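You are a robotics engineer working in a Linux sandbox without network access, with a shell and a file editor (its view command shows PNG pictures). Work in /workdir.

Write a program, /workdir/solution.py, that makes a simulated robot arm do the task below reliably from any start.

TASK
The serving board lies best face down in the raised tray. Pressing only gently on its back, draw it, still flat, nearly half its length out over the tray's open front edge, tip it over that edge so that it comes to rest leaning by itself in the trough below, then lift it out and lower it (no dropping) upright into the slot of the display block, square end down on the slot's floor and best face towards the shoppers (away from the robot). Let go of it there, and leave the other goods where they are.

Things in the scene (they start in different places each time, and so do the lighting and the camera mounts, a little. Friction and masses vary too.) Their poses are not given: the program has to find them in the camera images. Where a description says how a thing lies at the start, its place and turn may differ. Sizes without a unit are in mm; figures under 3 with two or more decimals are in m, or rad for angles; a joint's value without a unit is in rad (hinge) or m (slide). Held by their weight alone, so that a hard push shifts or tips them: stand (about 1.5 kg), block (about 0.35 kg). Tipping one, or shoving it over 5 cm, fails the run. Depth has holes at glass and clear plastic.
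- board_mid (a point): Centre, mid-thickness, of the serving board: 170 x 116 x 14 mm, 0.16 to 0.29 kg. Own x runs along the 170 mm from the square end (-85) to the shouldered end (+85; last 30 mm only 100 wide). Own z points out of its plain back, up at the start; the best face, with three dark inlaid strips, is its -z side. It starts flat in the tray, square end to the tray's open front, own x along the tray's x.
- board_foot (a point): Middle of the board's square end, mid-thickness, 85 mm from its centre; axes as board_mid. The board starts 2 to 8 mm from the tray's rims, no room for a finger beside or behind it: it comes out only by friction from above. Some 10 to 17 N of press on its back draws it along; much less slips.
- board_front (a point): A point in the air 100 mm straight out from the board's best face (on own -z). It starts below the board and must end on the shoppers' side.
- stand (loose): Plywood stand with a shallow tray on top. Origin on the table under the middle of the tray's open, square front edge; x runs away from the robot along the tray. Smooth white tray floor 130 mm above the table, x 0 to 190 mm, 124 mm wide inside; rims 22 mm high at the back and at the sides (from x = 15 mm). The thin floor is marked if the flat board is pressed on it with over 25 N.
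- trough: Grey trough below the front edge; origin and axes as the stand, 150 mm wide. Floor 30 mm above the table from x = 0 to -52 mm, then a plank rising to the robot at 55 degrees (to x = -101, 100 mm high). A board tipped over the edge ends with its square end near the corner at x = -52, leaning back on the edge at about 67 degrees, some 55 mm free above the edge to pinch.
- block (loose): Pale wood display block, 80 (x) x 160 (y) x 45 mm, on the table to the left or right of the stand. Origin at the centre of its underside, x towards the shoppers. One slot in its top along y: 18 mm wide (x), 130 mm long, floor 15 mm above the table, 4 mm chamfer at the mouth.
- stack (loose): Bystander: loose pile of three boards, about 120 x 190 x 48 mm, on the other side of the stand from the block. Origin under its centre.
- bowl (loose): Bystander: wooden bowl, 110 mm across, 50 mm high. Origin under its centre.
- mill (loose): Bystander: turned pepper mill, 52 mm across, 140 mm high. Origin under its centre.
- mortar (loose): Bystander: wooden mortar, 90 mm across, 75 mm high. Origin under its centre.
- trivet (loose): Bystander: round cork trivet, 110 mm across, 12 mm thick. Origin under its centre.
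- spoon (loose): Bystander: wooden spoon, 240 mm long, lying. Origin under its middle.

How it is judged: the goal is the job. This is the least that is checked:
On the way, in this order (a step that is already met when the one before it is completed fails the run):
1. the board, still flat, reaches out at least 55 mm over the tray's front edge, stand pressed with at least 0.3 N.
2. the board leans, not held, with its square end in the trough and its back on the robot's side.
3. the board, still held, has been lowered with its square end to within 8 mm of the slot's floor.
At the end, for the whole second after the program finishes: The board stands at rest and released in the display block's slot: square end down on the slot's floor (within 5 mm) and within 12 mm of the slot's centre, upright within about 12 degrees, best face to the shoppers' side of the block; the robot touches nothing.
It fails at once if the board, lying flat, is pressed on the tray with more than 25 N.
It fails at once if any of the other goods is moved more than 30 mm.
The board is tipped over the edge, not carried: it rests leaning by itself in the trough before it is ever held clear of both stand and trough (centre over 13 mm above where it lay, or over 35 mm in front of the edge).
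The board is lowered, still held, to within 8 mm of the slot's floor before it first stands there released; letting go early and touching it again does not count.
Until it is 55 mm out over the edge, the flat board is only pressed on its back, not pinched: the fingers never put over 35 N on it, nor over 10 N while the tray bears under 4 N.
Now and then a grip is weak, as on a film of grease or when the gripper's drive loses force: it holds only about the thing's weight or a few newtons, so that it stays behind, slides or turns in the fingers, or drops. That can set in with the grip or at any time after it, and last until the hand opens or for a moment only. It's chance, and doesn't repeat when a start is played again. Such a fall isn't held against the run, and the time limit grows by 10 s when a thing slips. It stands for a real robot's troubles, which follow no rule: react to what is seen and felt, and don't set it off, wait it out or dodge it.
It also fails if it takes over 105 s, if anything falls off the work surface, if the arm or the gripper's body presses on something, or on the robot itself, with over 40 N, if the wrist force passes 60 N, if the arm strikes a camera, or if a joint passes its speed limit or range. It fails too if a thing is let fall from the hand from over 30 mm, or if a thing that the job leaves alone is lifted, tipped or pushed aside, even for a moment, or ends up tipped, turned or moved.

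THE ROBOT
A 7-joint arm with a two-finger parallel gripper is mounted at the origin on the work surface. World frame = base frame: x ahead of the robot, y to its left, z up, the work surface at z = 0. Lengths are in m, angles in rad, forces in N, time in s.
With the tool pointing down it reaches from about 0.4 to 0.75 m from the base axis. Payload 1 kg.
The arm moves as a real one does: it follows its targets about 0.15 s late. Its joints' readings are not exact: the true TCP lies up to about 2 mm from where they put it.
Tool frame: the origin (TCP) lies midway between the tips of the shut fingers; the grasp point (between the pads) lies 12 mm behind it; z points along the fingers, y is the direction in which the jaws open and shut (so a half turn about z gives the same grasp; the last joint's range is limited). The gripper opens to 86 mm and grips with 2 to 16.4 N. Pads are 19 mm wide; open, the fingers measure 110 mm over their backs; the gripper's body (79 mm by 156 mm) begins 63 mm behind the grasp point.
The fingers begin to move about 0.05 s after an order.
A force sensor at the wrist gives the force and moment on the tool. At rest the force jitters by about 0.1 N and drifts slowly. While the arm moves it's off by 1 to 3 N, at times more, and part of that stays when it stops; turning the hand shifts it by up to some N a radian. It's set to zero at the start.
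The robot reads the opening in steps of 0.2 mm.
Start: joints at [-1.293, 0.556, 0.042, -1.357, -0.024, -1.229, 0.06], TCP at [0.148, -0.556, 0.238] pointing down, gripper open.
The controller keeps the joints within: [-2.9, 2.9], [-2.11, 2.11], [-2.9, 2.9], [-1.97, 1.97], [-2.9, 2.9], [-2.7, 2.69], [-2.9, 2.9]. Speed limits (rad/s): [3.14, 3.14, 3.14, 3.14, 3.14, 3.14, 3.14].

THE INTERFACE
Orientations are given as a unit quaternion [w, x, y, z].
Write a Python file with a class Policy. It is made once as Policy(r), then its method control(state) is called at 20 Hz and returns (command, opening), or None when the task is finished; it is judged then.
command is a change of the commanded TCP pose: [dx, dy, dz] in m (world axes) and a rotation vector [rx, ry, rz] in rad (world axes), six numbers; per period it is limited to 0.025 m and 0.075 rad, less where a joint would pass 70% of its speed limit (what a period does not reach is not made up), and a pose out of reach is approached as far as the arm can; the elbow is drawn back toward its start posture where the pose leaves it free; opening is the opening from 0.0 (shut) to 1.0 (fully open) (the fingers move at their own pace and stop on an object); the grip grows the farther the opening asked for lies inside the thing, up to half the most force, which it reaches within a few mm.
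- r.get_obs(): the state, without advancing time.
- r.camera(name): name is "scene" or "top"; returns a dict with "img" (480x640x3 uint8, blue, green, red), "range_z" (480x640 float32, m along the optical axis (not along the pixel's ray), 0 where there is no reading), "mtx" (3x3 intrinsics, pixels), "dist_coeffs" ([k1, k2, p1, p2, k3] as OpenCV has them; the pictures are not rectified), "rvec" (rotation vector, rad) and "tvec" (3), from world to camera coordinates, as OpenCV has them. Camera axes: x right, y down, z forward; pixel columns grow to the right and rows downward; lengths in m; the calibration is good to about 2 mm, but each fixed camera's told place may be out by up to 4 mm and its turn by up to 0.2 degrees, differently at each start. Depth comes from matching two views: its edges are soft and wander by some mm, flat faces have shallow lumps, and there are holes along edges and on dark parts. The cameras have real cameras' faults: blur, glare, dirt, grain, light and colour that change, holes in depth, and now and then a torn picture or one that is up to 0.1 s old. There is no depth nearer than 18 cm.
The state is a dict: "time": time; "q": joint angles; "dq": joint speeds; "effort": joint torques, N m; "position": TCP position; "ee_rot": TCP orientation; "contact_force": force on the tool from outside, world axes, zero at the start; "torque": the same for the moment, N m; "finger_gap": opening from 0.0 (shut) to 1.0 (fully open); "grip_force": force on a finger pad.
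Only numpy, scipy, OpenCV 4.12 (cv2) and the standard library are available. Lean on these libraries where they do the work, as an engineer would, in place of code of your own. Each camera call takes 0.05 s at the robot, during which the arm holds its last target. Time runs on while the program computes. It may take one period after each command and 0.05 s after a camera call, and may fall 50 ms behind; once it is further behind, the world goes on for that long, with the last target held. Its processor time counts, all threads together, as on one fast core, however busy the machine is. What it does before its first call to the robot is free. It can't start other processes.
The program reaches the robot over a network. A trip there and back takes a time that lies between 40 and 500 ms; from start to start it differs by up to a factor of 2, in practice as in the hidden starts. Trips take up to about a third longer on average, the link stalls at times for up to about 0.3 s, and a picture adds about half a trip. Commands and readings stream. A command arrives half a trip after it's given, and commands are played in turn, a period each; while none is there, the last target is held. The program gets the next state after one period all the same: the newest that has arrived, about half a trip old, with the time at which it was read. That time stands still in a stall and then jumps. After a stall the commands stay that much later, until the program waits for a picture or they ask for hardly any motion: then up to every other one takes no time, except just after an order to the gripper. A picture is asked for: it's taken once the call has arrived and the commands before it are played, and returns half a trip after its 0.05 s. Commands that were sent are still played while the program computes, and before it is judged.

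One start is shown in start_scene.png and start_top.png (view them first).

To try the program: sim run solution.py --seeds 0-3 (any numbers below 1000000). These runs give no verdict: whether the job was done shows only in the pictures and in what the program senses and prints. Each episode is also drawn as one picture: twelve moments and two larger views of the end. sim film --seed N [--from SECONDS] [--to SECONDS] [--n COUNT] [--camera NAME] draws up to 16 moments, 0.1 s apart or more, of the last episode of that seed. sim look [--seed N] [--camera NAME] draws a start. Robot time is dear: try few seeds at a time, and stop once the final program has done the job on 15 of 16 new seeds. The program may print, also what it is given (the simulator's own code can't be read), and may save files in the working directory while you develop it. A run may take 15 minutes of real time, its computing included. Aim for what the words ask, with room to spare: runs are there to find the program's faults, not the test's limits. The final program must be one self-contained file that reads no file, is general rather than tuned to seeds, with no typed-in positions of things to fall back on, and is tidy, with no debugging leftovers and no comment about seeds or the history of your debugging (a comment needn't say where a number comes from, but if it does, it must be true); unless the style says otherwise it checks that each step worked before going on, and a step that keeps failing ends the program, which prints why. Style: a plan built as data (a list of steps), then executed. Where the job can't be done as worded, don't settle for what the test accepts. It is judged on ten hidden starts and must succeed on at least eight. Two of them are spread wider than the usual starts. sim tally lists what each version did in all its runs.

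View /workdir/start_scene.png

View /workdir/start_top.png

```bash
cd /workdir; ls -la; sim --help; sim run --help; nproc; python3 -V
```

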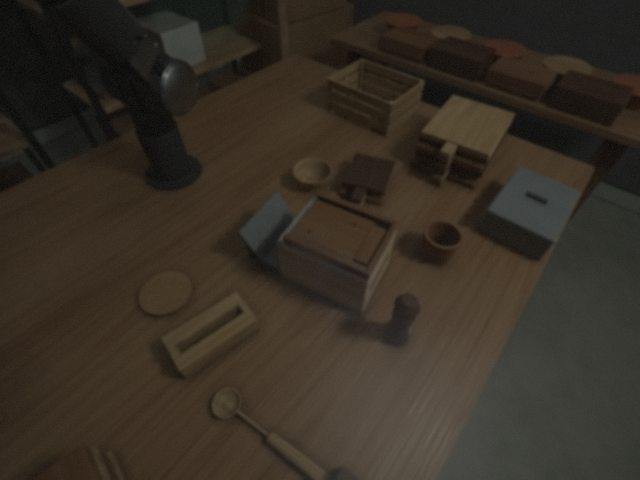

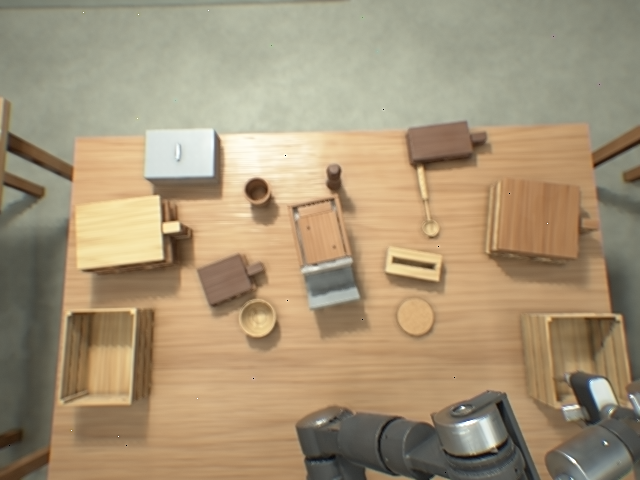

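```text
total 672
drwxr-xr-x  3 agent agent   4096 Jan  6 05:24 .
drwxr-xr-x 23 root  root    4096 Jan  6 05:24 ..
drwxr-xr-x  2 agent agent   4096 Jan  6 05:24 pics
-rw-r--r--  1 agent agent 350503 Jan  1  1970 start_scene.png
-rw-r--r--  1 agent agent 323213 Jan  1  1970 start_top.png
usage: sim [-h] {run,look,film,tally} ...

positional arguments:
  {run,look,film,tally}

options:
  -h, --help            show this help message and exit
usage: sim run [-h] [--seeds SEEDS] [--film] program

positional arguments:
  program

options:
  -h, --help     show this help message and exit
  --seeds SEEDS
  --film
4
Python 3.13.15
```

```bash
cd /workdir; sim look --help; sim film --help; sim tally; cat > grab.py <<'E'
import numpy as np, pickle, time, os
class Policy:
    def __init__(s, r):
        s.r=r
        d={'obs':r.get_obs(),'top':[],'scene':[]}
        for i in range(3):
            for n in ('top','scene'):
                d[n].append(r.camera(n)); print(r.get_obs()['time'])
        print(d['obs'])
        os.makedirs('data',exist_ok=True)
        k=len(os.listdir('data'))
        pickle.dump(d,open('data/g%d_%d.pkl'%(k,int(abs(d['top'][0]['tvec'].ravel()[0])*1e6)),'wb'))
    def control(s,st): return None
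E
time sim run grab.py --seeds 0-7; ls data pics; python3 -c "import matplotlib, mujoco"
```

```text
usage: sim look [-h] [--seed SEED] [--camera CAMERA]

options:
  -h, --help       show this help message and exit
  --seed SEED
  --camera CAMERA
usage: sim film [-h] [--seed SEED] [--from START] [--to STOP] [--n N]
                [--camera CAMERA]

options:
  -h, --help       show this help message and exit
  --seed SEED
  --from START
  --to STOP
  --n N
  --camera CAMERA
no runs yet
seed 0: ran (3.13 s)
  peaks (forces smoothed over 0.04 s; joint_speed as a share of its limit): {'wrist_N': 0.15, 'joint_speed': 0.0}
  printed:
    0.2083
    0.5167
    0.85
    1.1333
    1.4333
    1.75
    {'time': 0.0, 'q': array([-1.29349607,  0.55586648,  0.04356433, -1.36546089, -0.02158219,
           -1.22930485,  0.06031868]), 'dq': array([-0.00739405, -0.00142554, -0.00490141, -0.00054797, -0.0012603 ,
            0.00379623,  0.00039991]), 'effort': array([-1.10013786e-01, -4.00852641e+01, -1.70264770e+00,  9.01500270e+00,
           -6.45967299e-01, -8.51601302e-02,  3.67654430e-02]), 'position': array([ 0.14842473, -0.55179203,  0.23546471]), 'ee_rot': array([-0.00350766,  0.79322603, -0.6089109 , -0.00277038]), 'contact_force': array([0., 0., 0.]), 'torque': array([-0.00215246, -0.00139229, -0.00323764]), 'grip_force': 0.0, 'finger_gap': 1.0004559270516717}
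seed 1: ran (2.79 s)
  peaks (forces smoothed over 0.04 s; joint_speed as a share of its limit): {'wrist_N': 0.15, 'joint_speed': 0.0}
  printed:
    0.175
    0.4167
    0.6833
    0.925
    1.175
    1.4167
    {'time': 0.0, 'q': array([-1.29348542,  0.55587623,  0.04354948, -1.36547148, -0.02157918,
           -1.22927669,  0.06029764]), 'dq': array([-7.01375396e-03, -4.59728216e-04,  6.02663168e-05,  1.70182927e-03,
           -9.33849614e-04,  1.82220071e-03,  1.14497607e-03]), 'effort': array([-1.04644943e-01, -4.00453148e+01, -1.68344262e+00,  9.06255786e+00,
           -6.10380980e-01, -6.98168045e-02,  3.61399446e-02]), 'position': array([ 0.14842508, -0.55179443,  0.23545626]), 'ee_rot': array([-0.00350374,  0.79323159, -0.60890369, -0.0027685 ]), 'contact_force': array([0., 0., 0.]), 'torque': array([ 0.00319493, -0.00730986,  0.0021627 ]), 'grip_force': 0.0, 'finger_gap': 1.0004559270516717}
seed 2: ran (2.85 s)
  peaks (forces smoothed over 0.04 s; joint_speed as a share of its limit): {'wrist_N': 0.15, 'joint_speed': 0.0}
  printed:
    0.25
    0.5083
    0.7167
    0.9833
    1.2167
    1.4833
    {'time': 0.0, 'q': array([-1.2934711 ,  0.5558766 ,  0.04355633, -1.36546188, -0.02159076,
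           -1.22926815,  0.06030474]), 'dq': array([-0.00317226,  0.00057789, -0.00118911, -0.00244392, -0.00125489,
            0.00049524,  0.00034108]), 'effort': array([-1.10734486e-01, -4.00819837e+01, -1.74314999e+00,  9.01456695e+00,
           -6.35022765e-01, -8.24488288e-02, -6.44602861e-03]), 'position': array([ 0.1484354 , -0.55179959,  0.2354593 ]), 'ee_rot': array([-0.00349564,  0.79323673, -0.60889707, -0.00276317]), 'contact_force': array([0., 0., 0.]), 'torque': array([ 0.00080463,  0.00419782, -0.00228629]), 'grip_force': 0.0, 'finger_gap': 1.0004559270516717}
seed 3: ran (2.63 s)
  peaks (forces smoothed over 0.04 s; joint_speed as a share of its limit): {'wrist_N': 0.15, 'joint_speed': 0.0}
  printed:
    0.1583
    0.3833
    0.625
    0.825
    1.0417
    1.2667
    {'time': 0.0, 'q': array([-1.29348142,  0.55587468,  0.04354569, -1.36546309, -0.02156486,
           -1.2292823 ,  0.06030809]), 'dq': array([-4.52975229e-03,  1.09115718e-03, -3.26083512e-03, -1.83840703e-03,
           -2.51484305e-03, -1.73418868e-03,  1.93798900e-06]), 'effort': array([ -0.07017555, -40.06492397,  -1.72229291,   8.97808315,
            -0.63606137,  -0.05926126,   0.04447753]), 'position': array([ 0.14842976, -0.55179438,  0.23545952]), 'ee_rot': array([-0.00350724,  0.79322711, -0.60890952, -0.00276359]), 'contact_force': array([0., 0., 0.]), 'torque': array([-0.00212637, -0.00295603, -0.00452029]), 'grip_force': 0.0, 'finger_gap': 1.0004559270516717}
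seed 4: ran (2.77 s)
  peaks (forces smoothed over 0.04 s; joint_speed as a share of its limit): {'wrist_N': 0.15, 'joint_speed': 0.0}
  printed:
    0.1917
    0.4417
    0.6667
    0.8667
    1.1333
    1.4
    {'time': 0.0, 'q': array([-1.29348292,  0.55587668,  0.04355332, -1.36545455, -0.02157696,
           -1.22928303,  0.06028499]), 'dq': array([-5.54533272e-03, -1.50335030e-03, -3.94154179e-03,  6.53660632e-05,
           -1.51742205e-03, -6.72774504e-04, -4.80488750e-06]), 'effort': array([-9.63979902e-02, -4.01143148e+01, -1.73689168e+00,  9.02189318e+00,
           -6.54234801e-01, -2.98564035e-02, -1.61237387e-02]), 'position': array([ 0.14843054, -0.55179868,  0.23546128]), 'ee_rot': array([-0.00350255,  0.79323688, -0.60889684, -0.00276313]), 'contact_force': array([0., 0., 0.]), 'torque': array([ 0.00839607, -0.00603041,  0.00901641]), 'grip_force': 0.0, 'finger_gap': 1.0004559270516717}
seed 5: ran (2.77 s)
  peaks (forces smoothed over 0.04 s; joint_speed as a share of its limit): {'wrist_N': 0.15, 'joint_speed': 0.0}
  printed:
    0.1167
    0.5083
    0.725
    0.9417
    1.1833
    1.4083
    {'time': 0.0, 'q': array([-1.29348062,  0.55586539,  0.04355055, -1.36547932, -0.02157494,
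           -1.2292964 ,  0.06028177]), 'dq': array([-0.00606899, -0.00265376, -0.00195679, -0.00058852, -0.00136852,
           -0.00343182, -0.00151262]), 'effort': array([ -0.07973524, -40.12401784,  -1.70027752,   8.95969473,
            -0.66144374,  -0.09237017,   0.05306814]), 'position': array([ 0.14842666, -0.5517847 ,  0.2354597 ]), 'ee_rot': array([-0.00351014,  0.79323776, -0.60889559, -0.00277425]), 'contact_force': array([0., 0., 0.]), 'torque': array([-0.00070956,  0.00189928,  0.00304456]), 'grip_force': 0.0, 'finger_gap': 1.0004559270516717}
seed 6: ran (2.68 s)
  peaks (forces smoothed over 0.04 s; joint_speed as a share of its limit): {'wrist_N': 0.15, 'joint_speed': 0.0}
  printed:
    0.15
    0.3833
    0.5833
    0.775
    0.95
    1.3333
    {'time': 0.0, 'q': array([-1.29349703,  0.55586365,  0.04355017, -1.36546766, -0.0215943 ,
           -1.22926999,  0.06030019]), 'dq': array([-0.00462198, -0.00170694, -0.00357751,  0.00025773, -0.00198553,
           -0.00083166,  0.00024148]), 'effort': array([-6.25190543e-02, -4.00473849e+01, -1.70094280e+00,  9.02216923e+00,
           -6.79096317e-01, -6.19713560e-02,  8.24813040e-03]), 'position': array([ 0.14841622, -0.55180184,  0.2354653 ]), 'ee_rot': array([-0.00349129,  0.79322904, -0.6089071 , -0.00276295]), 'contact_force': array([0., 0., 0.]), 'torque': array([0.0036938 , 0.00134421, 0.00171321]), 'grip_force': 0.0, 'finger_gap': 1.0004559270516717}
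seed 7: ran (2.53 s)
  peaks (forces smoothed over 0.04 s; joint_speed as a share of its limit): {'wrist_N': 0.15, 'joint_speed': 0.0}
  printed:
    0.1417
    0.35
    0.575
    0.775
    0.9833
    1.1833
    {'time': 0.0, 'q': array([-1.29349313,  0.55587705,  0.0435479 , -1.36548341, -0.02157688,
           -1.22929295,  0.06029963]), 'dq': array([-0.00467569, -0.00012021, -0.00061344, -0.00203841, -0.00155651,
            0.00086559, -0.00097868]), 'effort': array([-2.80418089e-02, -4.01096848e+01, -1.76738463e+00,  9.05913809e+00,
           -6.57172098e-01, -1.28109687e-01,  3.97016312e-02]), 'position': array([ 0.14841755, -0.55178572,  0.23545192]), 'ee_rot': array([-0.00351249,  0.79322803, -0.60890823, -0.00278011]), 'contact_force': array([0., 0., 0.]), 'torque': array([-0.00450892,  0.00301956,  0.00818017]), 'grip_force': 0.0, 'finger_gap': 1.0004559270516717}
8 run
data:
g0_1402.pkl
g1_6374.pkl
g2_7866.pkl
g3_39707.pkl
g4_16835.pkl
g5_5656.pkl
g6_6611.pkl
g7_16820.pkl

pics:

real	0m14.745s
user	0m0.028s
sys	0m0.004s
Traceback (most recent call last):
  File "<string>", line 1, in <module>
    import matplotlib, mujoco
ModuleNotFoundError: No module named 'matplotlib'
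```

```bash
cd /workdir; cat > v.py <<'E'
import pickle,glob,numpy as np,cv2
np.set_printoptions(precision=4,suppress=True)
fs=sorted(glob.glob('data/g*'))
T=[];S=[]
for f in fs:
    d=pickle.load(open(f,'rb'))
    for n in('top','scene'):
        c=d[n][0]; R=cv2.Rodrigues(np.array(c['rvec'],float))[0]
        print(n,-R.T@np.ravel(c['tvec']),R[2],np.array(c['mtx'])[[0,1,0,1],[0,1,2,2]],c['dist_coeffs'])
    T.append(d['top'][0]['img']);S.append(d['scene'][0]['img'])
g=lambda L:np.vstack([np.hstack(L[i:i+3]) for i in (0,3,6)])
cv2.imwrite('pics/T.png',g(T+[T[0]*0]));cv2.imwrite('pics/S.png',g(S+[S[0]*0]))
E
python3 v.py
```

View /workdir/pics/T.png

View /workdir/pics/S.png

```text
top [ 0.3712 -0.0001  1.2605] [ 0.1183  0.0073 -0.993 ] [397.3 397.3 322.7 247.2] [0.0292 0.     0.     0.     0.    ]
scene [ 0.8698 -0.3586  0.6617] [-0.4553  0.4986 -0.7376] [351.7333 351.7333 324.14   235.2067] [0. 0. 0. 0. 0.]
top [0.3442 0.0113 1.2446] [ 0.1589  0.0014 -0.9873] [397.3 397.3 322.7 247.2] [0.0292 0.     0.     0.     0.    ]
scene [ 0.8803 -0.3825  0.6647] [-0.4614  0.5027 -0.731 ] [351.7333 351.7333 324.14   235.2067] [0. 0. 0. 0. 0.]
top [0.346  0.0312 1.2281] [ 0.1637 -0.0252 -0.9862] [397.3 397.3 322.7 247.2] [0.0292 0.     0.     0.     0.    ]
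scene [ 0.8636 -0.3624  0.667 ] [-0.4227  0.4872 -0.7642] [351.7333 351.7333 324.14   235.2067] [0. 0. 0. 0. 0.]
top [0.3421 0.0035 1.2271] [ 0.157   0.0303 -0.9871] [397.3 397.3 322.7 247.2] [0.0292 0.     0.     0.     0.    ]
scene [ 0.8535 -0.3579  0.6612] [-0.4325  0.521  -0.7359] [351.7333 351.7333 324.14   235.2067] [0. 0. 0. 0. 0.]
top [0.3623 0.0023 1.2528] [ 0.1586 -0.     -0.9873] [397.3 397.3 322.7 247.2] [0.0292 0.     0.     0.     0.    ]
scene [ 0.8935 -0.3673  0.6543] [-0.5106  0.4967 -0.7018] [351.7333 351.7333 324.14   235.2067] [0. 0. 0. 0. 0.]
top [0.3488 0.0109 1.2599] [ 0.1492 -0.0065 -0.9888] [397.3 397.3 322.7 247.2] [0.0292 0.     0.     0.     0.    ]
scene [ 0.8915 -0.3626  0.6621] [-0.4684  0.4988 -0.7292] [351.7333 351.7333 324.14   235.2067] [0. 0. 0. 0. 0.]
top [0.3415 0.0153 1.2252] [ 0.1772 -0.0097 -0.9841] [397.3 397.3 322.7 247.2] [0.0292 0.     0.     0.     0.    ]
scene [ 0.8819 -0.3562  0.6699] [-0.4747  0.4789 -0.7385] [351.7333 351.7333 324.14   235.2067] [0. 0. 0. 0. 0.]
top [0.3314 0.0115 1.2361] [ 0.1744  0.0168 -0.9845] [397.3 397.3 322.7 247.2] [0.0292 0.     0.     0.     0.    ]
scene [ 0.856  -0.3777  0.6411] [-0.4336  0.5183 -0.7371] [351.7333 351.7333 324.14   235.2067] [0. 0. 0. 0. 0.]
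```

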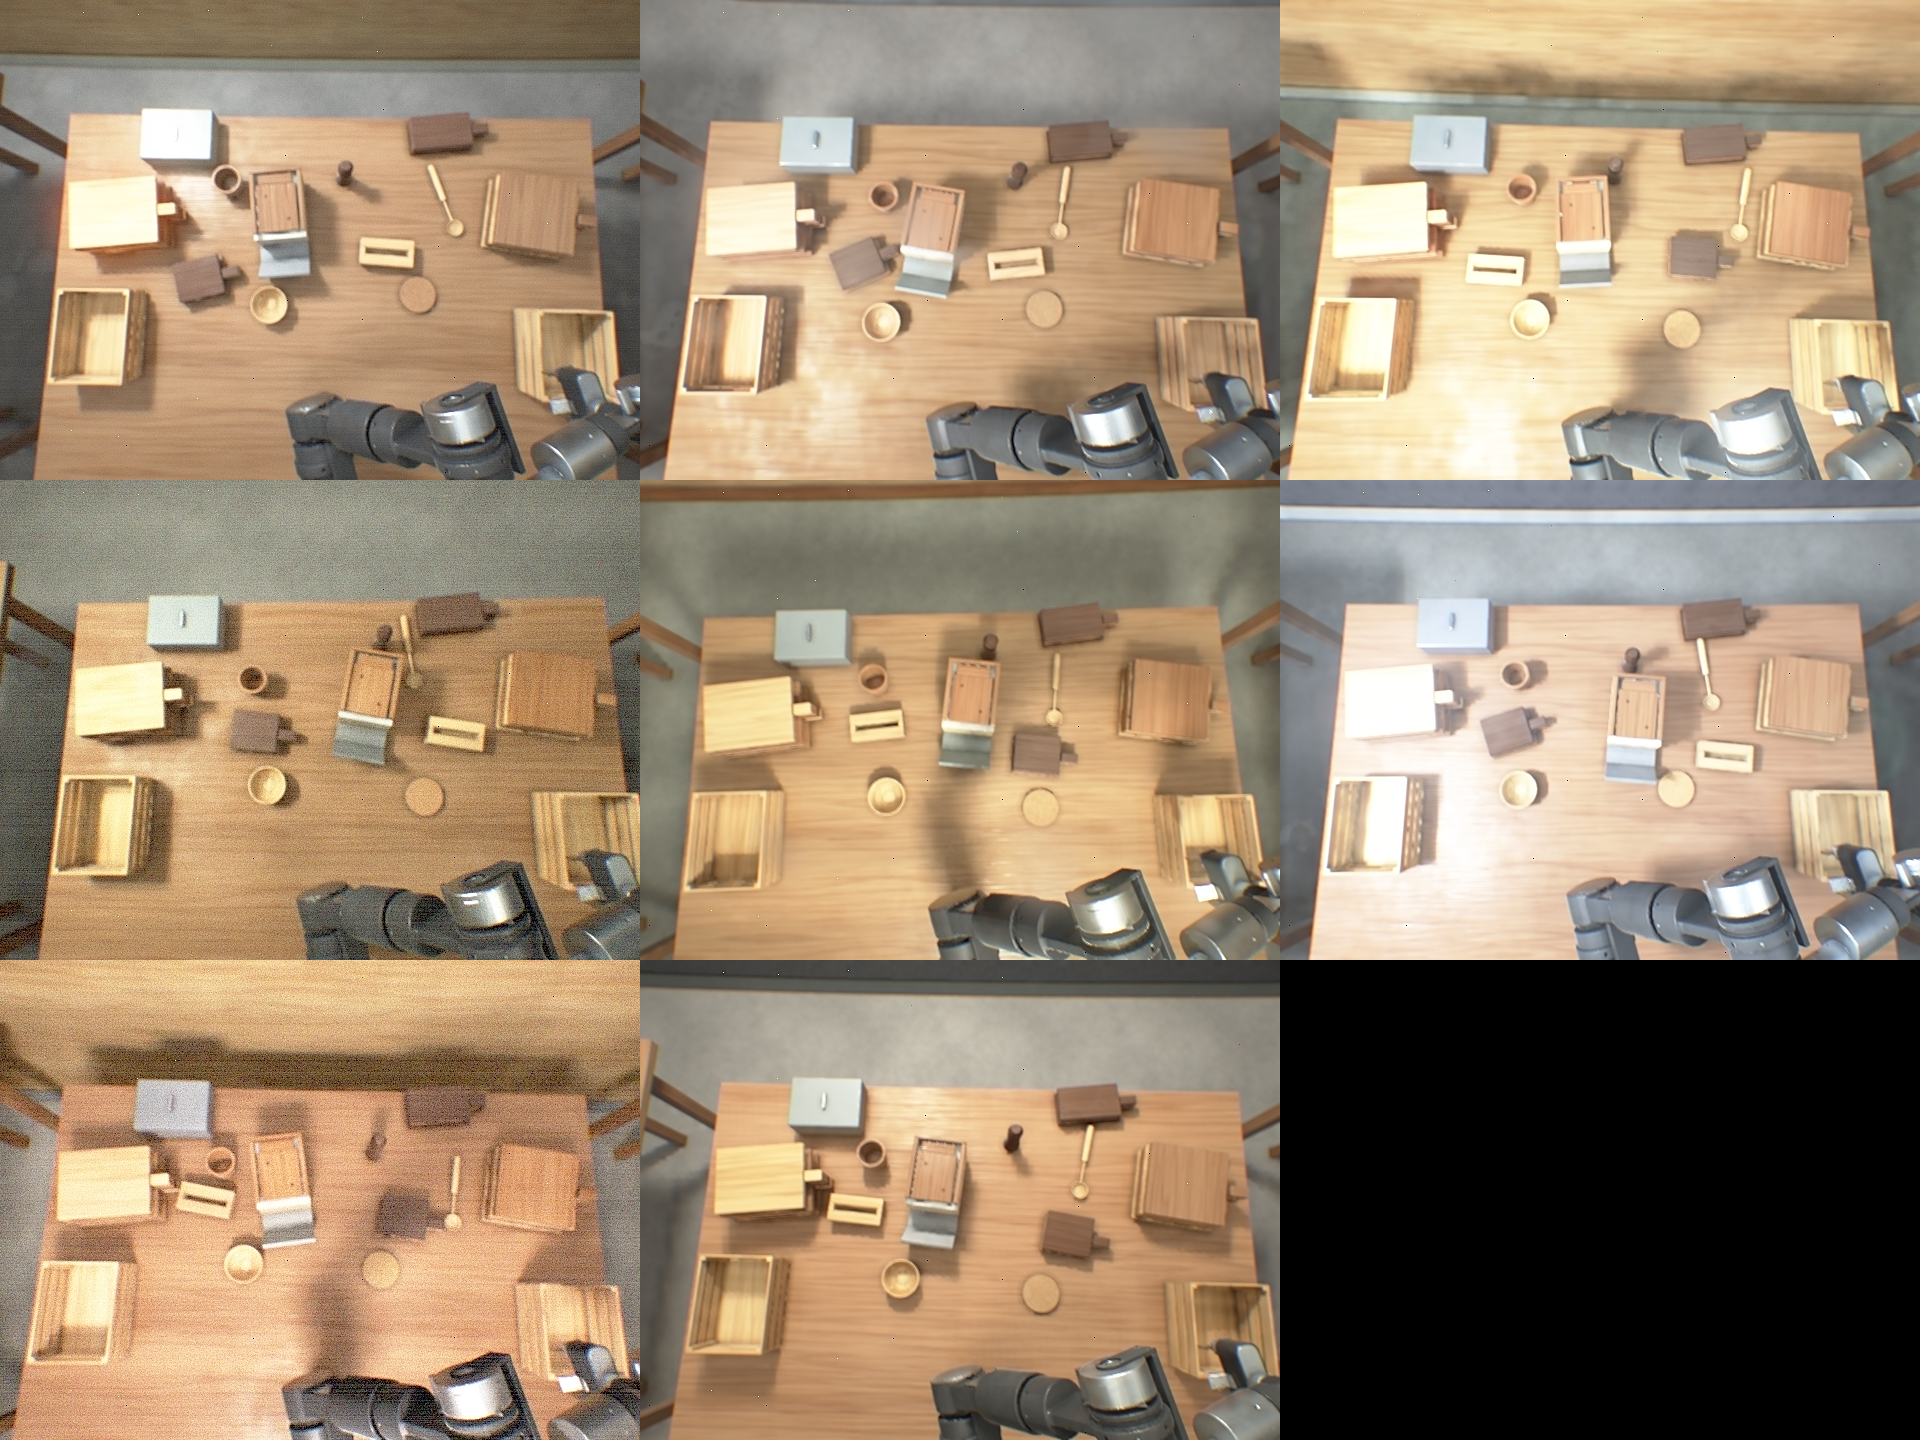

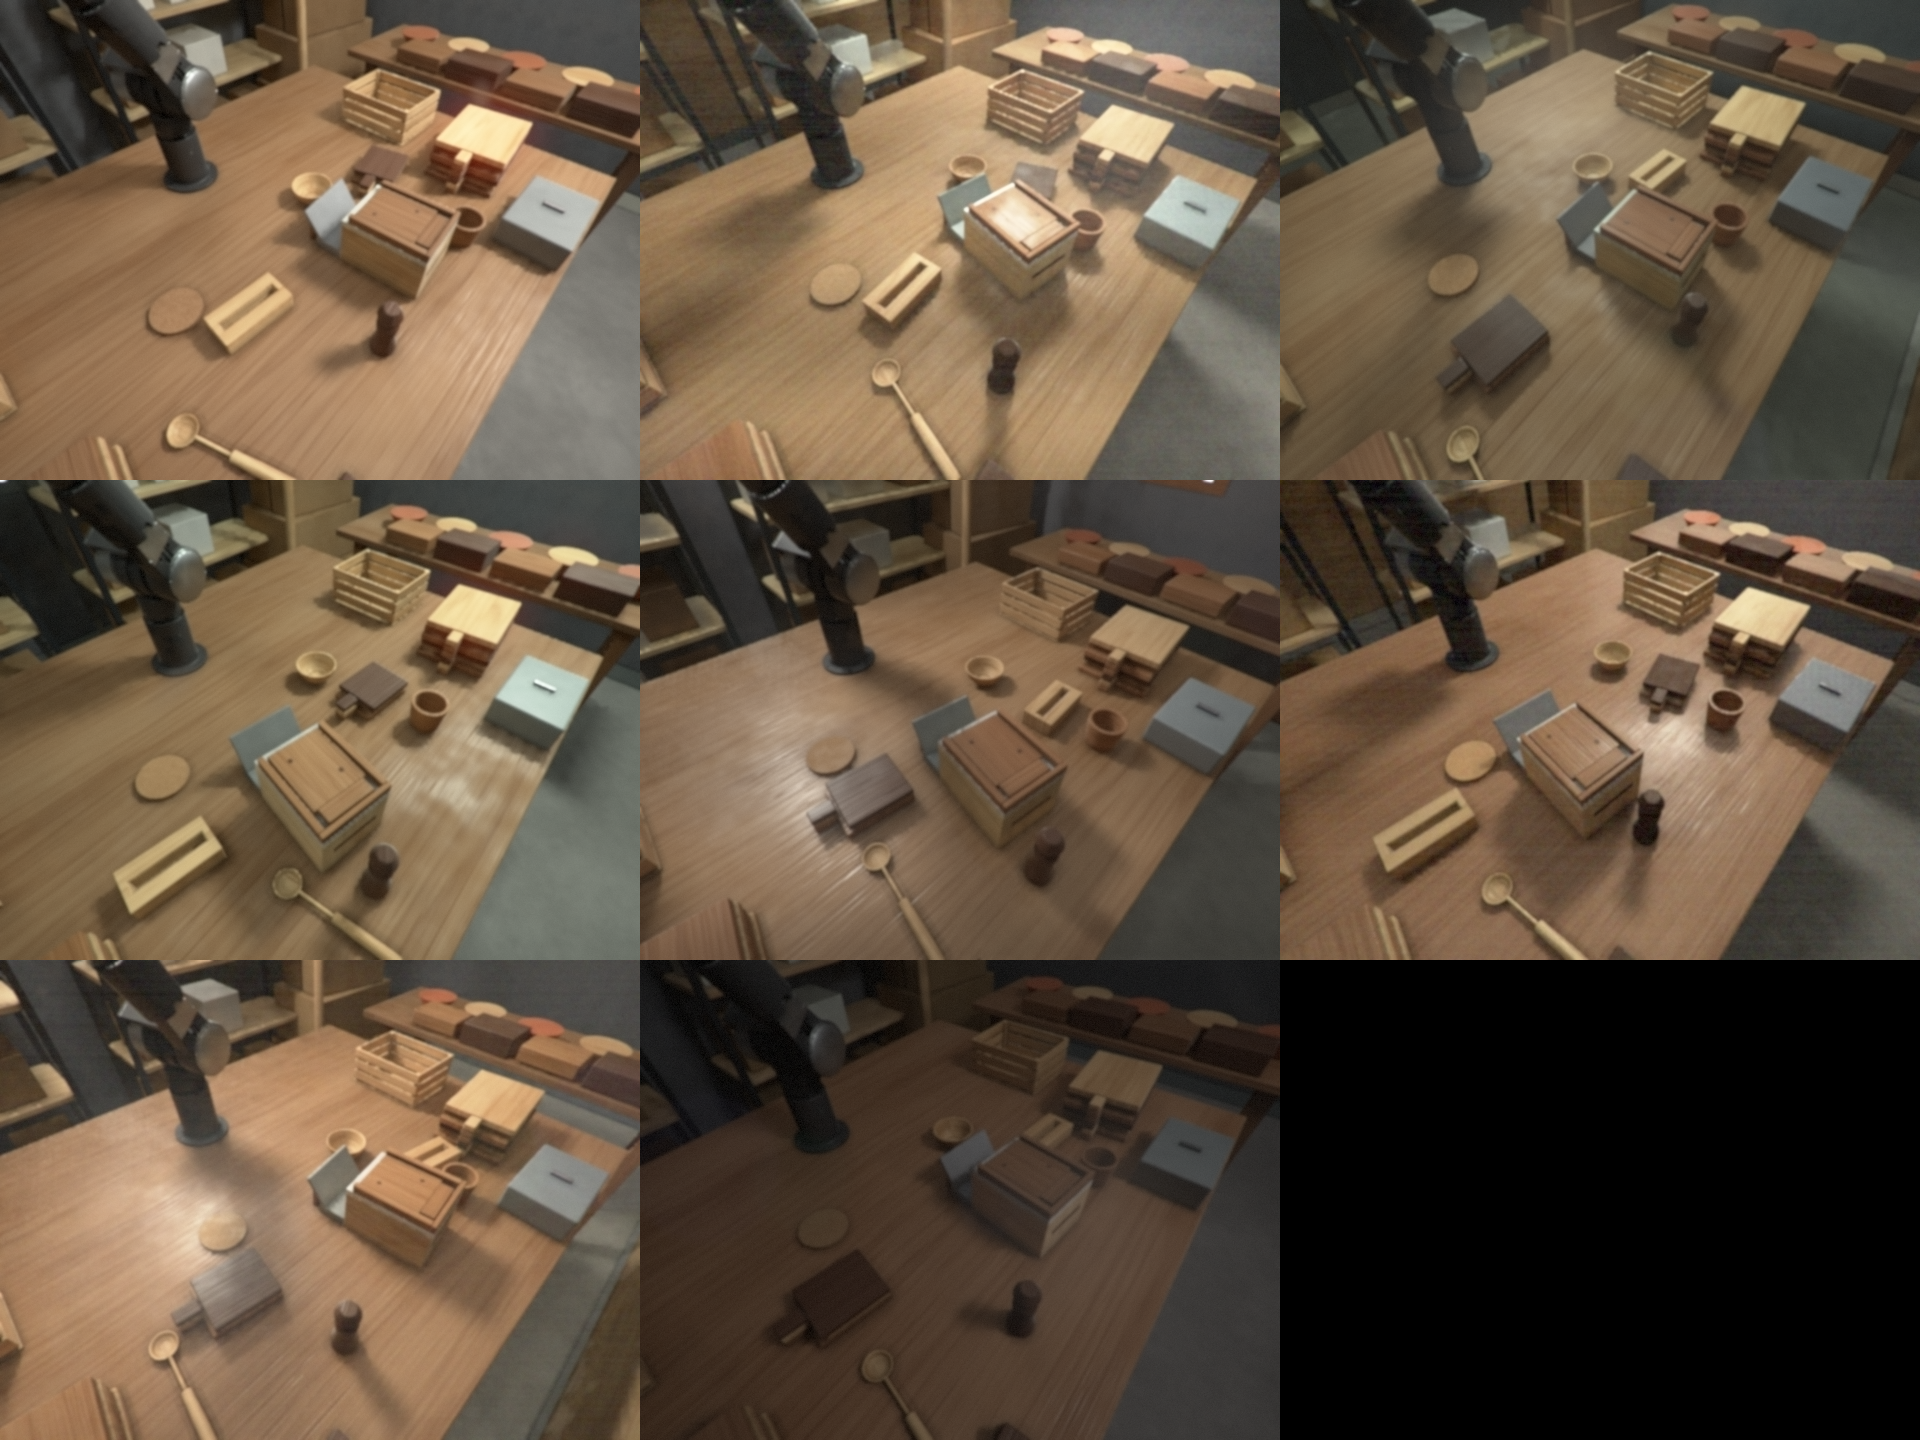

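```bash
cd /workdir; cat > u.py <<'E'
import pickle,glob,numpy as np,cv2
np.set_printoptions(precision=4,suppress=True,linewidth=200)
def cloud(c,z=None):
    K=np.array(c['mtx']);R=cv2.Rodrigues(np.array(c['rvec'],float))[0];t=np.ravel(c['tvec'])
    u,v=np.meshgrid(np.arange(640.),np.arange(480.))
    n=cv2.undistortPoints(np.dstack([u,v]).reshape(-1,1,2),K,np.array(c['dist_coeffs'],float)).reshape(480,640,2)
    z=c['range_z'] if z is None else z
    P=np.dstack([n*z[...,None],z]); W=(P-t)@R; W[z==0]=np.nan
    return W
def load(i): return pickle.load(open(glob.glob('data/g%d_*'%i)[0],'rb'))
def col(h,lo=-.01,hi=.17):
    im=cv2.applyColorMap(np.clip((np.nan_to_num(h)-lo)/(hi-lo)*255,0,255).astype('u1'),cv2.COLORMAP_TURBO); im[np.isnan(h)]=0; return im
E
cat > v.py <<'E'
from u import *
rows=[]
for i in (0,6):
    d=load(i)
    for n,sl in(('top',np.s_[130:330,160:480]),('scene',np.s_[150:370,180:532])):
        c=d[n][0];W=cloud(c)
        rows.append(np.hstack([cv2.resize(x[sl],(960,600),interpolation=cv2.INTER_NEAREST) for x in (c['img'],col(W[...,2]))]))
        z=np.array([cloud(c)[...,2] for c in d[n]]); m=(abs(z[0])<.02)&(W[...,0]>.2)
        print(n,np.nanmean(z[0][m]),np.nanstd(z[0][m]),np.nanstd((z[0]-z[1])[m])/1.414)
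cv2.imwrite('pics/a.png',np.vstack(rows[:2]));cv2.imwrite('pics/b.png',np.vstack(rows[2:]))
E
python3 v.py
```

View /workdir/pics/a.png

View /workdir/pics/b.png

```text
top 0.003961890518237838 0.004581706342950168 0.0034498265430535245
scene -0.001109806283025823 0.0041716096799652705 0.0013591441470427895
top 0.0029441625997499482 0.005072929434991985 0.0033084023491992943
scene 0.0041750711431831535 0.003250546682192184 0.0013815162555784687
```

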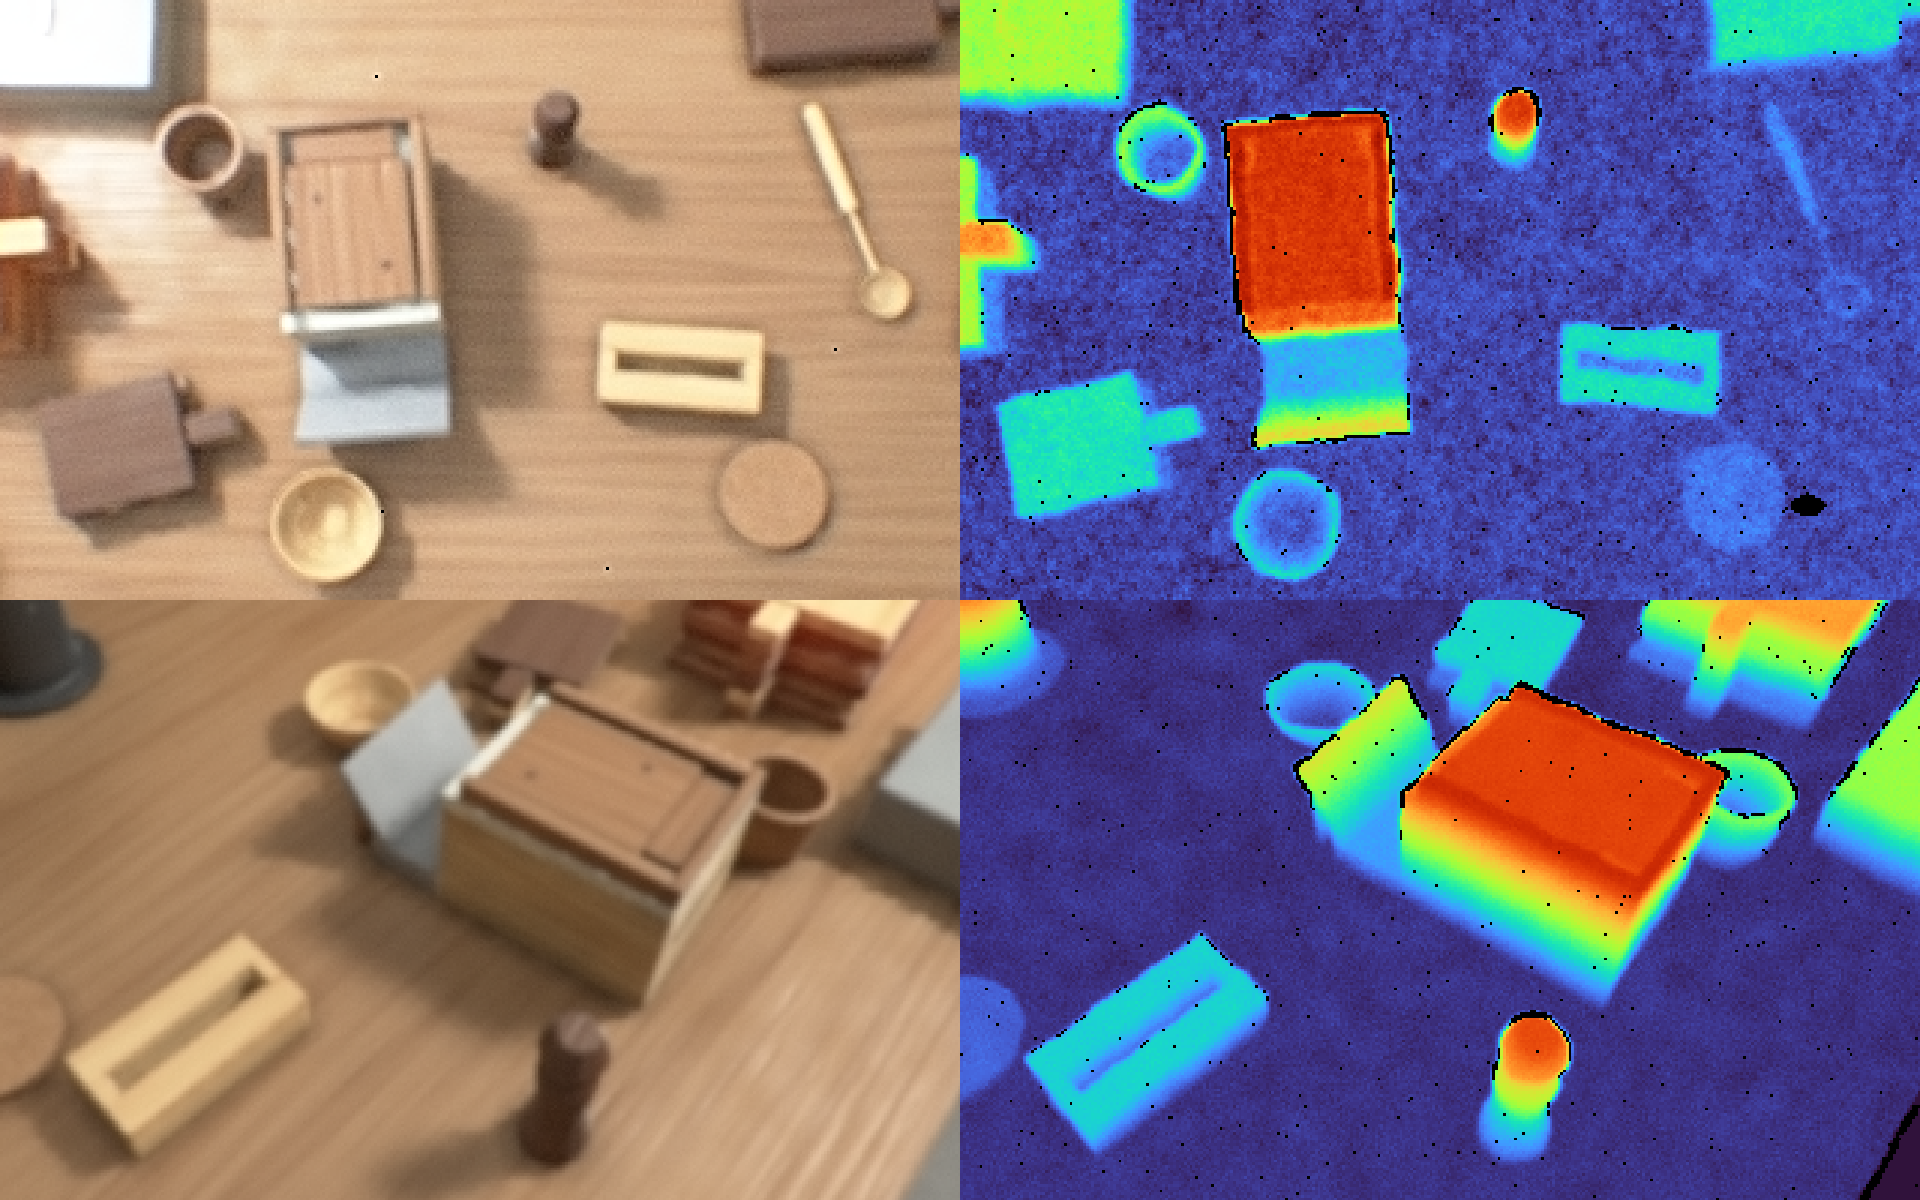

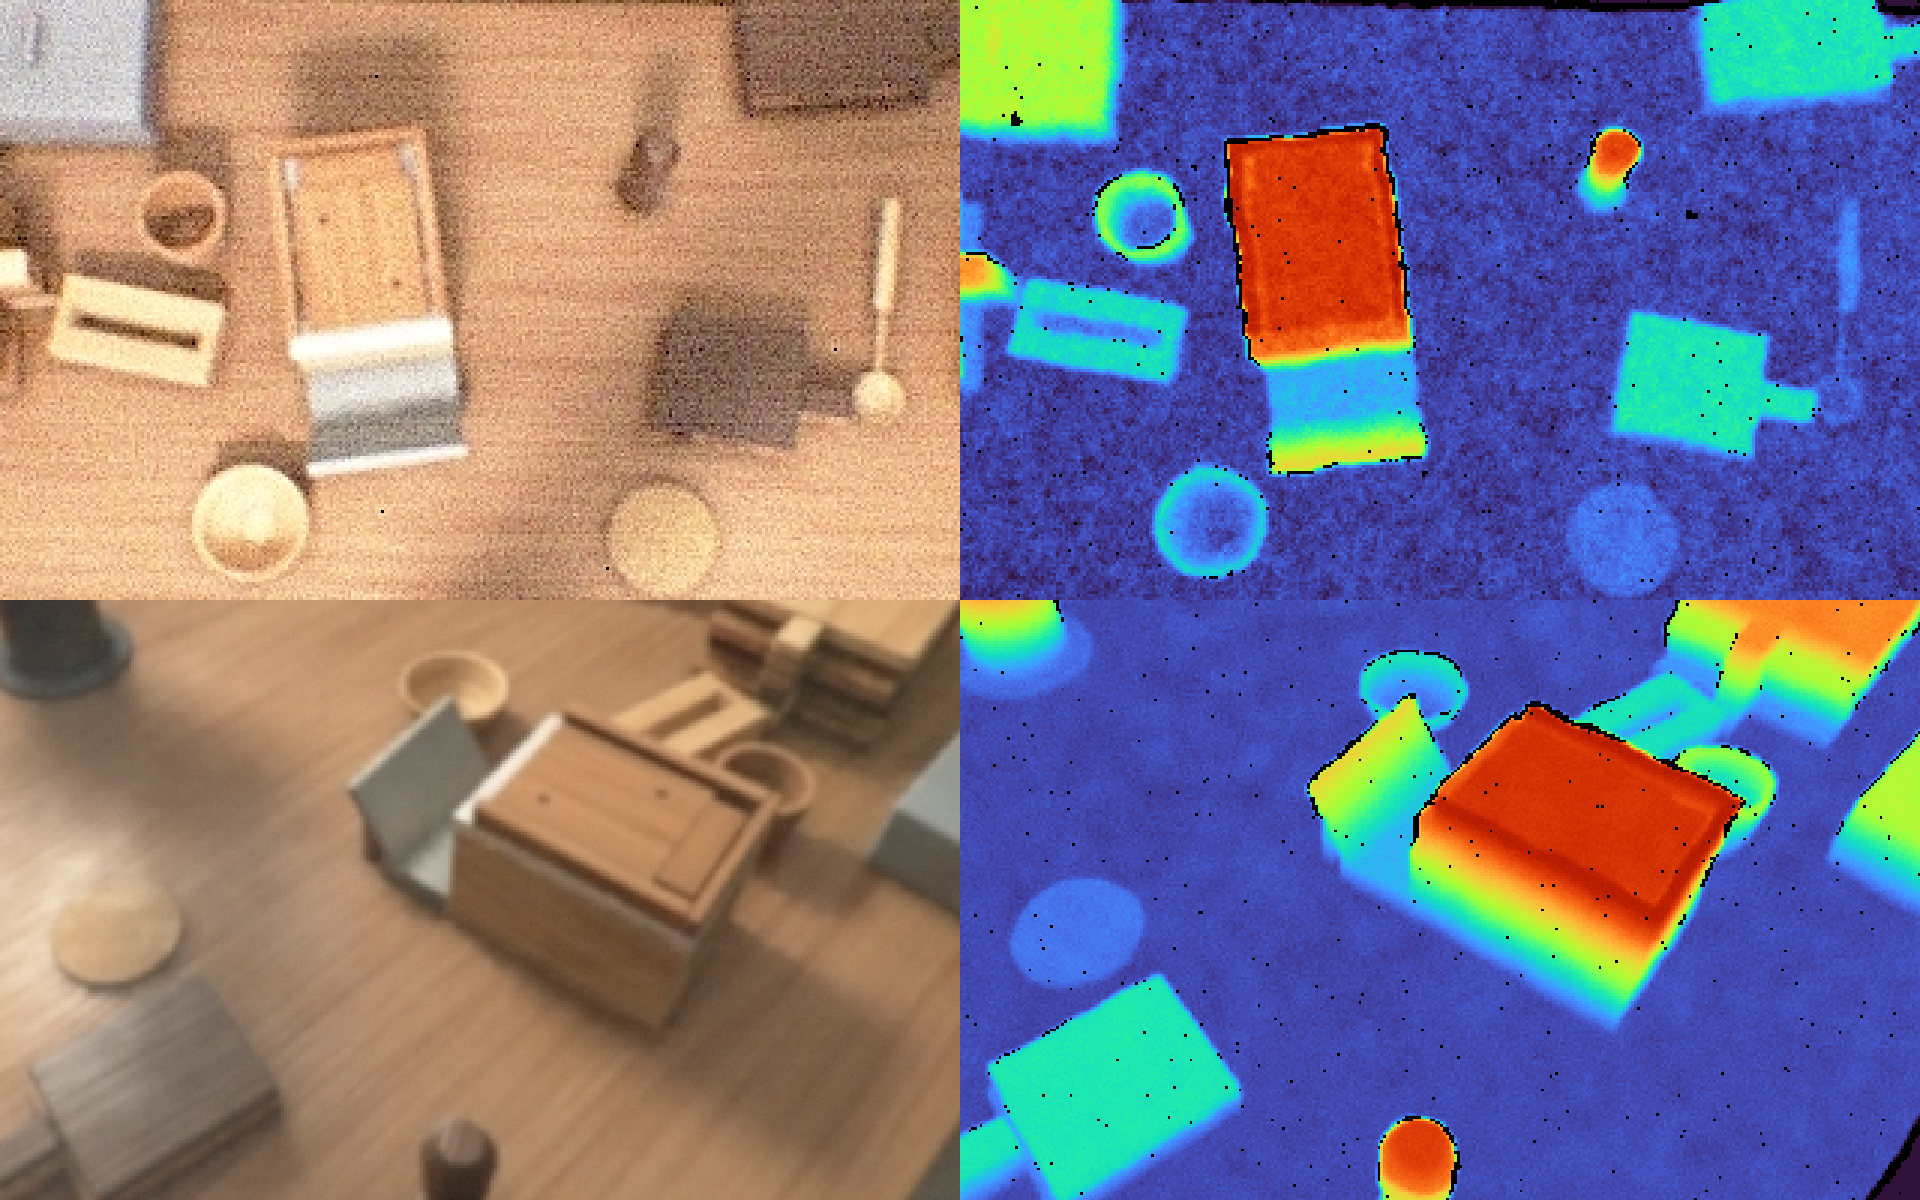

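```bash
cd /workdir; cat > v.py <<'E'
from u import *
rows=[]
for i in range(8):
    d=load(i);r=[]
    for n in('top','scene'):
        z=np.array([c['range_z'] for c in d[n]]); z=np.where(z>0,z,np.nan)
        z=np.nan_to_num(np.nanmedian(z,0))
        W=cloud(d[n][0],z); h=W[...,2].copy()
        m=(abs(h)<.015)&(W[...,0]>.1)&(W[...,0]<.85)&(abs(W[...,1])<.6)
        P=W[m];A=np.c_[np.ones(len(P)),P[:,0]-.5,P[:,1]];k=np.ones(len(P),bool)
        for _ in range(5):
            c=np.linalg.lstsq(A[k],P[k,2],rcond=None)[0];e=P[:,2]-A@c;k=abs(e)<2.5*e[k].std()
        h-=c[0]+c[1]*(W[...,0]-.5)+c[2]*W[...,1]
        b=(abs(h-.144)<.01)&(abs(W[...,0]-.6)<.08)&(abs(W[...,1])<.15)
        print(i,n,c*1000,e[k].std()*1000,np.median(h[b]),W[b].mean(0))
        r.append(cv2.resize(col(cv2.blur(np.nan_to_num(h),(5,5)),-.006,.006),(480,360)))
    rows.append(np.hstack(r))
cv2.imwrite('pics/a.png',np.vstack([np.hstack(rows[i:i+2]) for i in (0,2,4)]))
E
python3 -W ignore v.py
```

View /workdir/pics/a.png

```text
0 top [ 3.2213 -0.9635 -3.1201] 2.2859676431582883 0.14334359266383528 [0.613  0.1082 0.1462]
0 scene [-2.1744  0.3972 -1.0573] 0.9424344078529817 0.14436598405149434 [0.6155 0.1024 0.1427]
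1 top [ 0.7527 -1.9957 -0.5377] 2.2349278671479422 0.14398496738013372 [0.6003 0.0866 0.1446]
1 scene [ 4.1537 -1.0579  2.5615] 0.94122127832019 0.14392590390785326 [0.6076 0.0783 0.1487]
2 top [-3.0843  0.2479  3.192 ] 2.210888391969752 0.14341761810581571 [0.6097 0.0648 0.1407]
2 scene [-3.5405  1.3607  0.9909] 0.9439377366350793 0.14455313898659244 [0.6161 0.0541 0.1417]
3 top [2.9035 0.1934 0.6311] 2.199366107524014 0.1439300183736362 [ 0.6113 -0.087   0.1468]
3 scene [ 1.6166 -1.7733  2.3154] 0.953024137644886 0.14408299849511863 [ 0.6146 -0.0899  0.1455]
4 top [-5.0999 -0.2237  0.9912] 2.293965616396834 0.14425303381304208 [ 0.6158 -0.0224  0.1391]
4 scene [ 2.6418 -2.8685 -0.8804] 0.9736988293329799 0.1440595356529605 [ 0.6198 -0.0289  0.147 ]
5 top [-2.5819  0.4381 -0.2   ] 2.3048992013546146 0.14385126501662196 [ 0.5923 -0.0866  0.1414]
5 scene [-0.6332 -1.09   -1.7738] 0.9756360528720616 0.14452052789922476 [ 0.6015 -0.0885  0.1444]
6 top [ 2.1916  1.7008 -1.8691] 2.2054765399552587 0.1437901056691501 [0.6172 0.1032 0.146 ]
6 scene [3.7629 0.7123 0.7442] 0.9739494499526051 0.1439010939803668 [0.6219 0.0945 0.1482]
7 top [-2.1528  2.4719 -1.0661] 2.2474556124184164 0.1441555501658907 [0.6092 0.0934 0.1419]
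7 scene [ 0.4354 -1.9157  0.4839] 0.9248744341431453 0.1443377991024176 [0.6152 0.0864 0.145 ]
```

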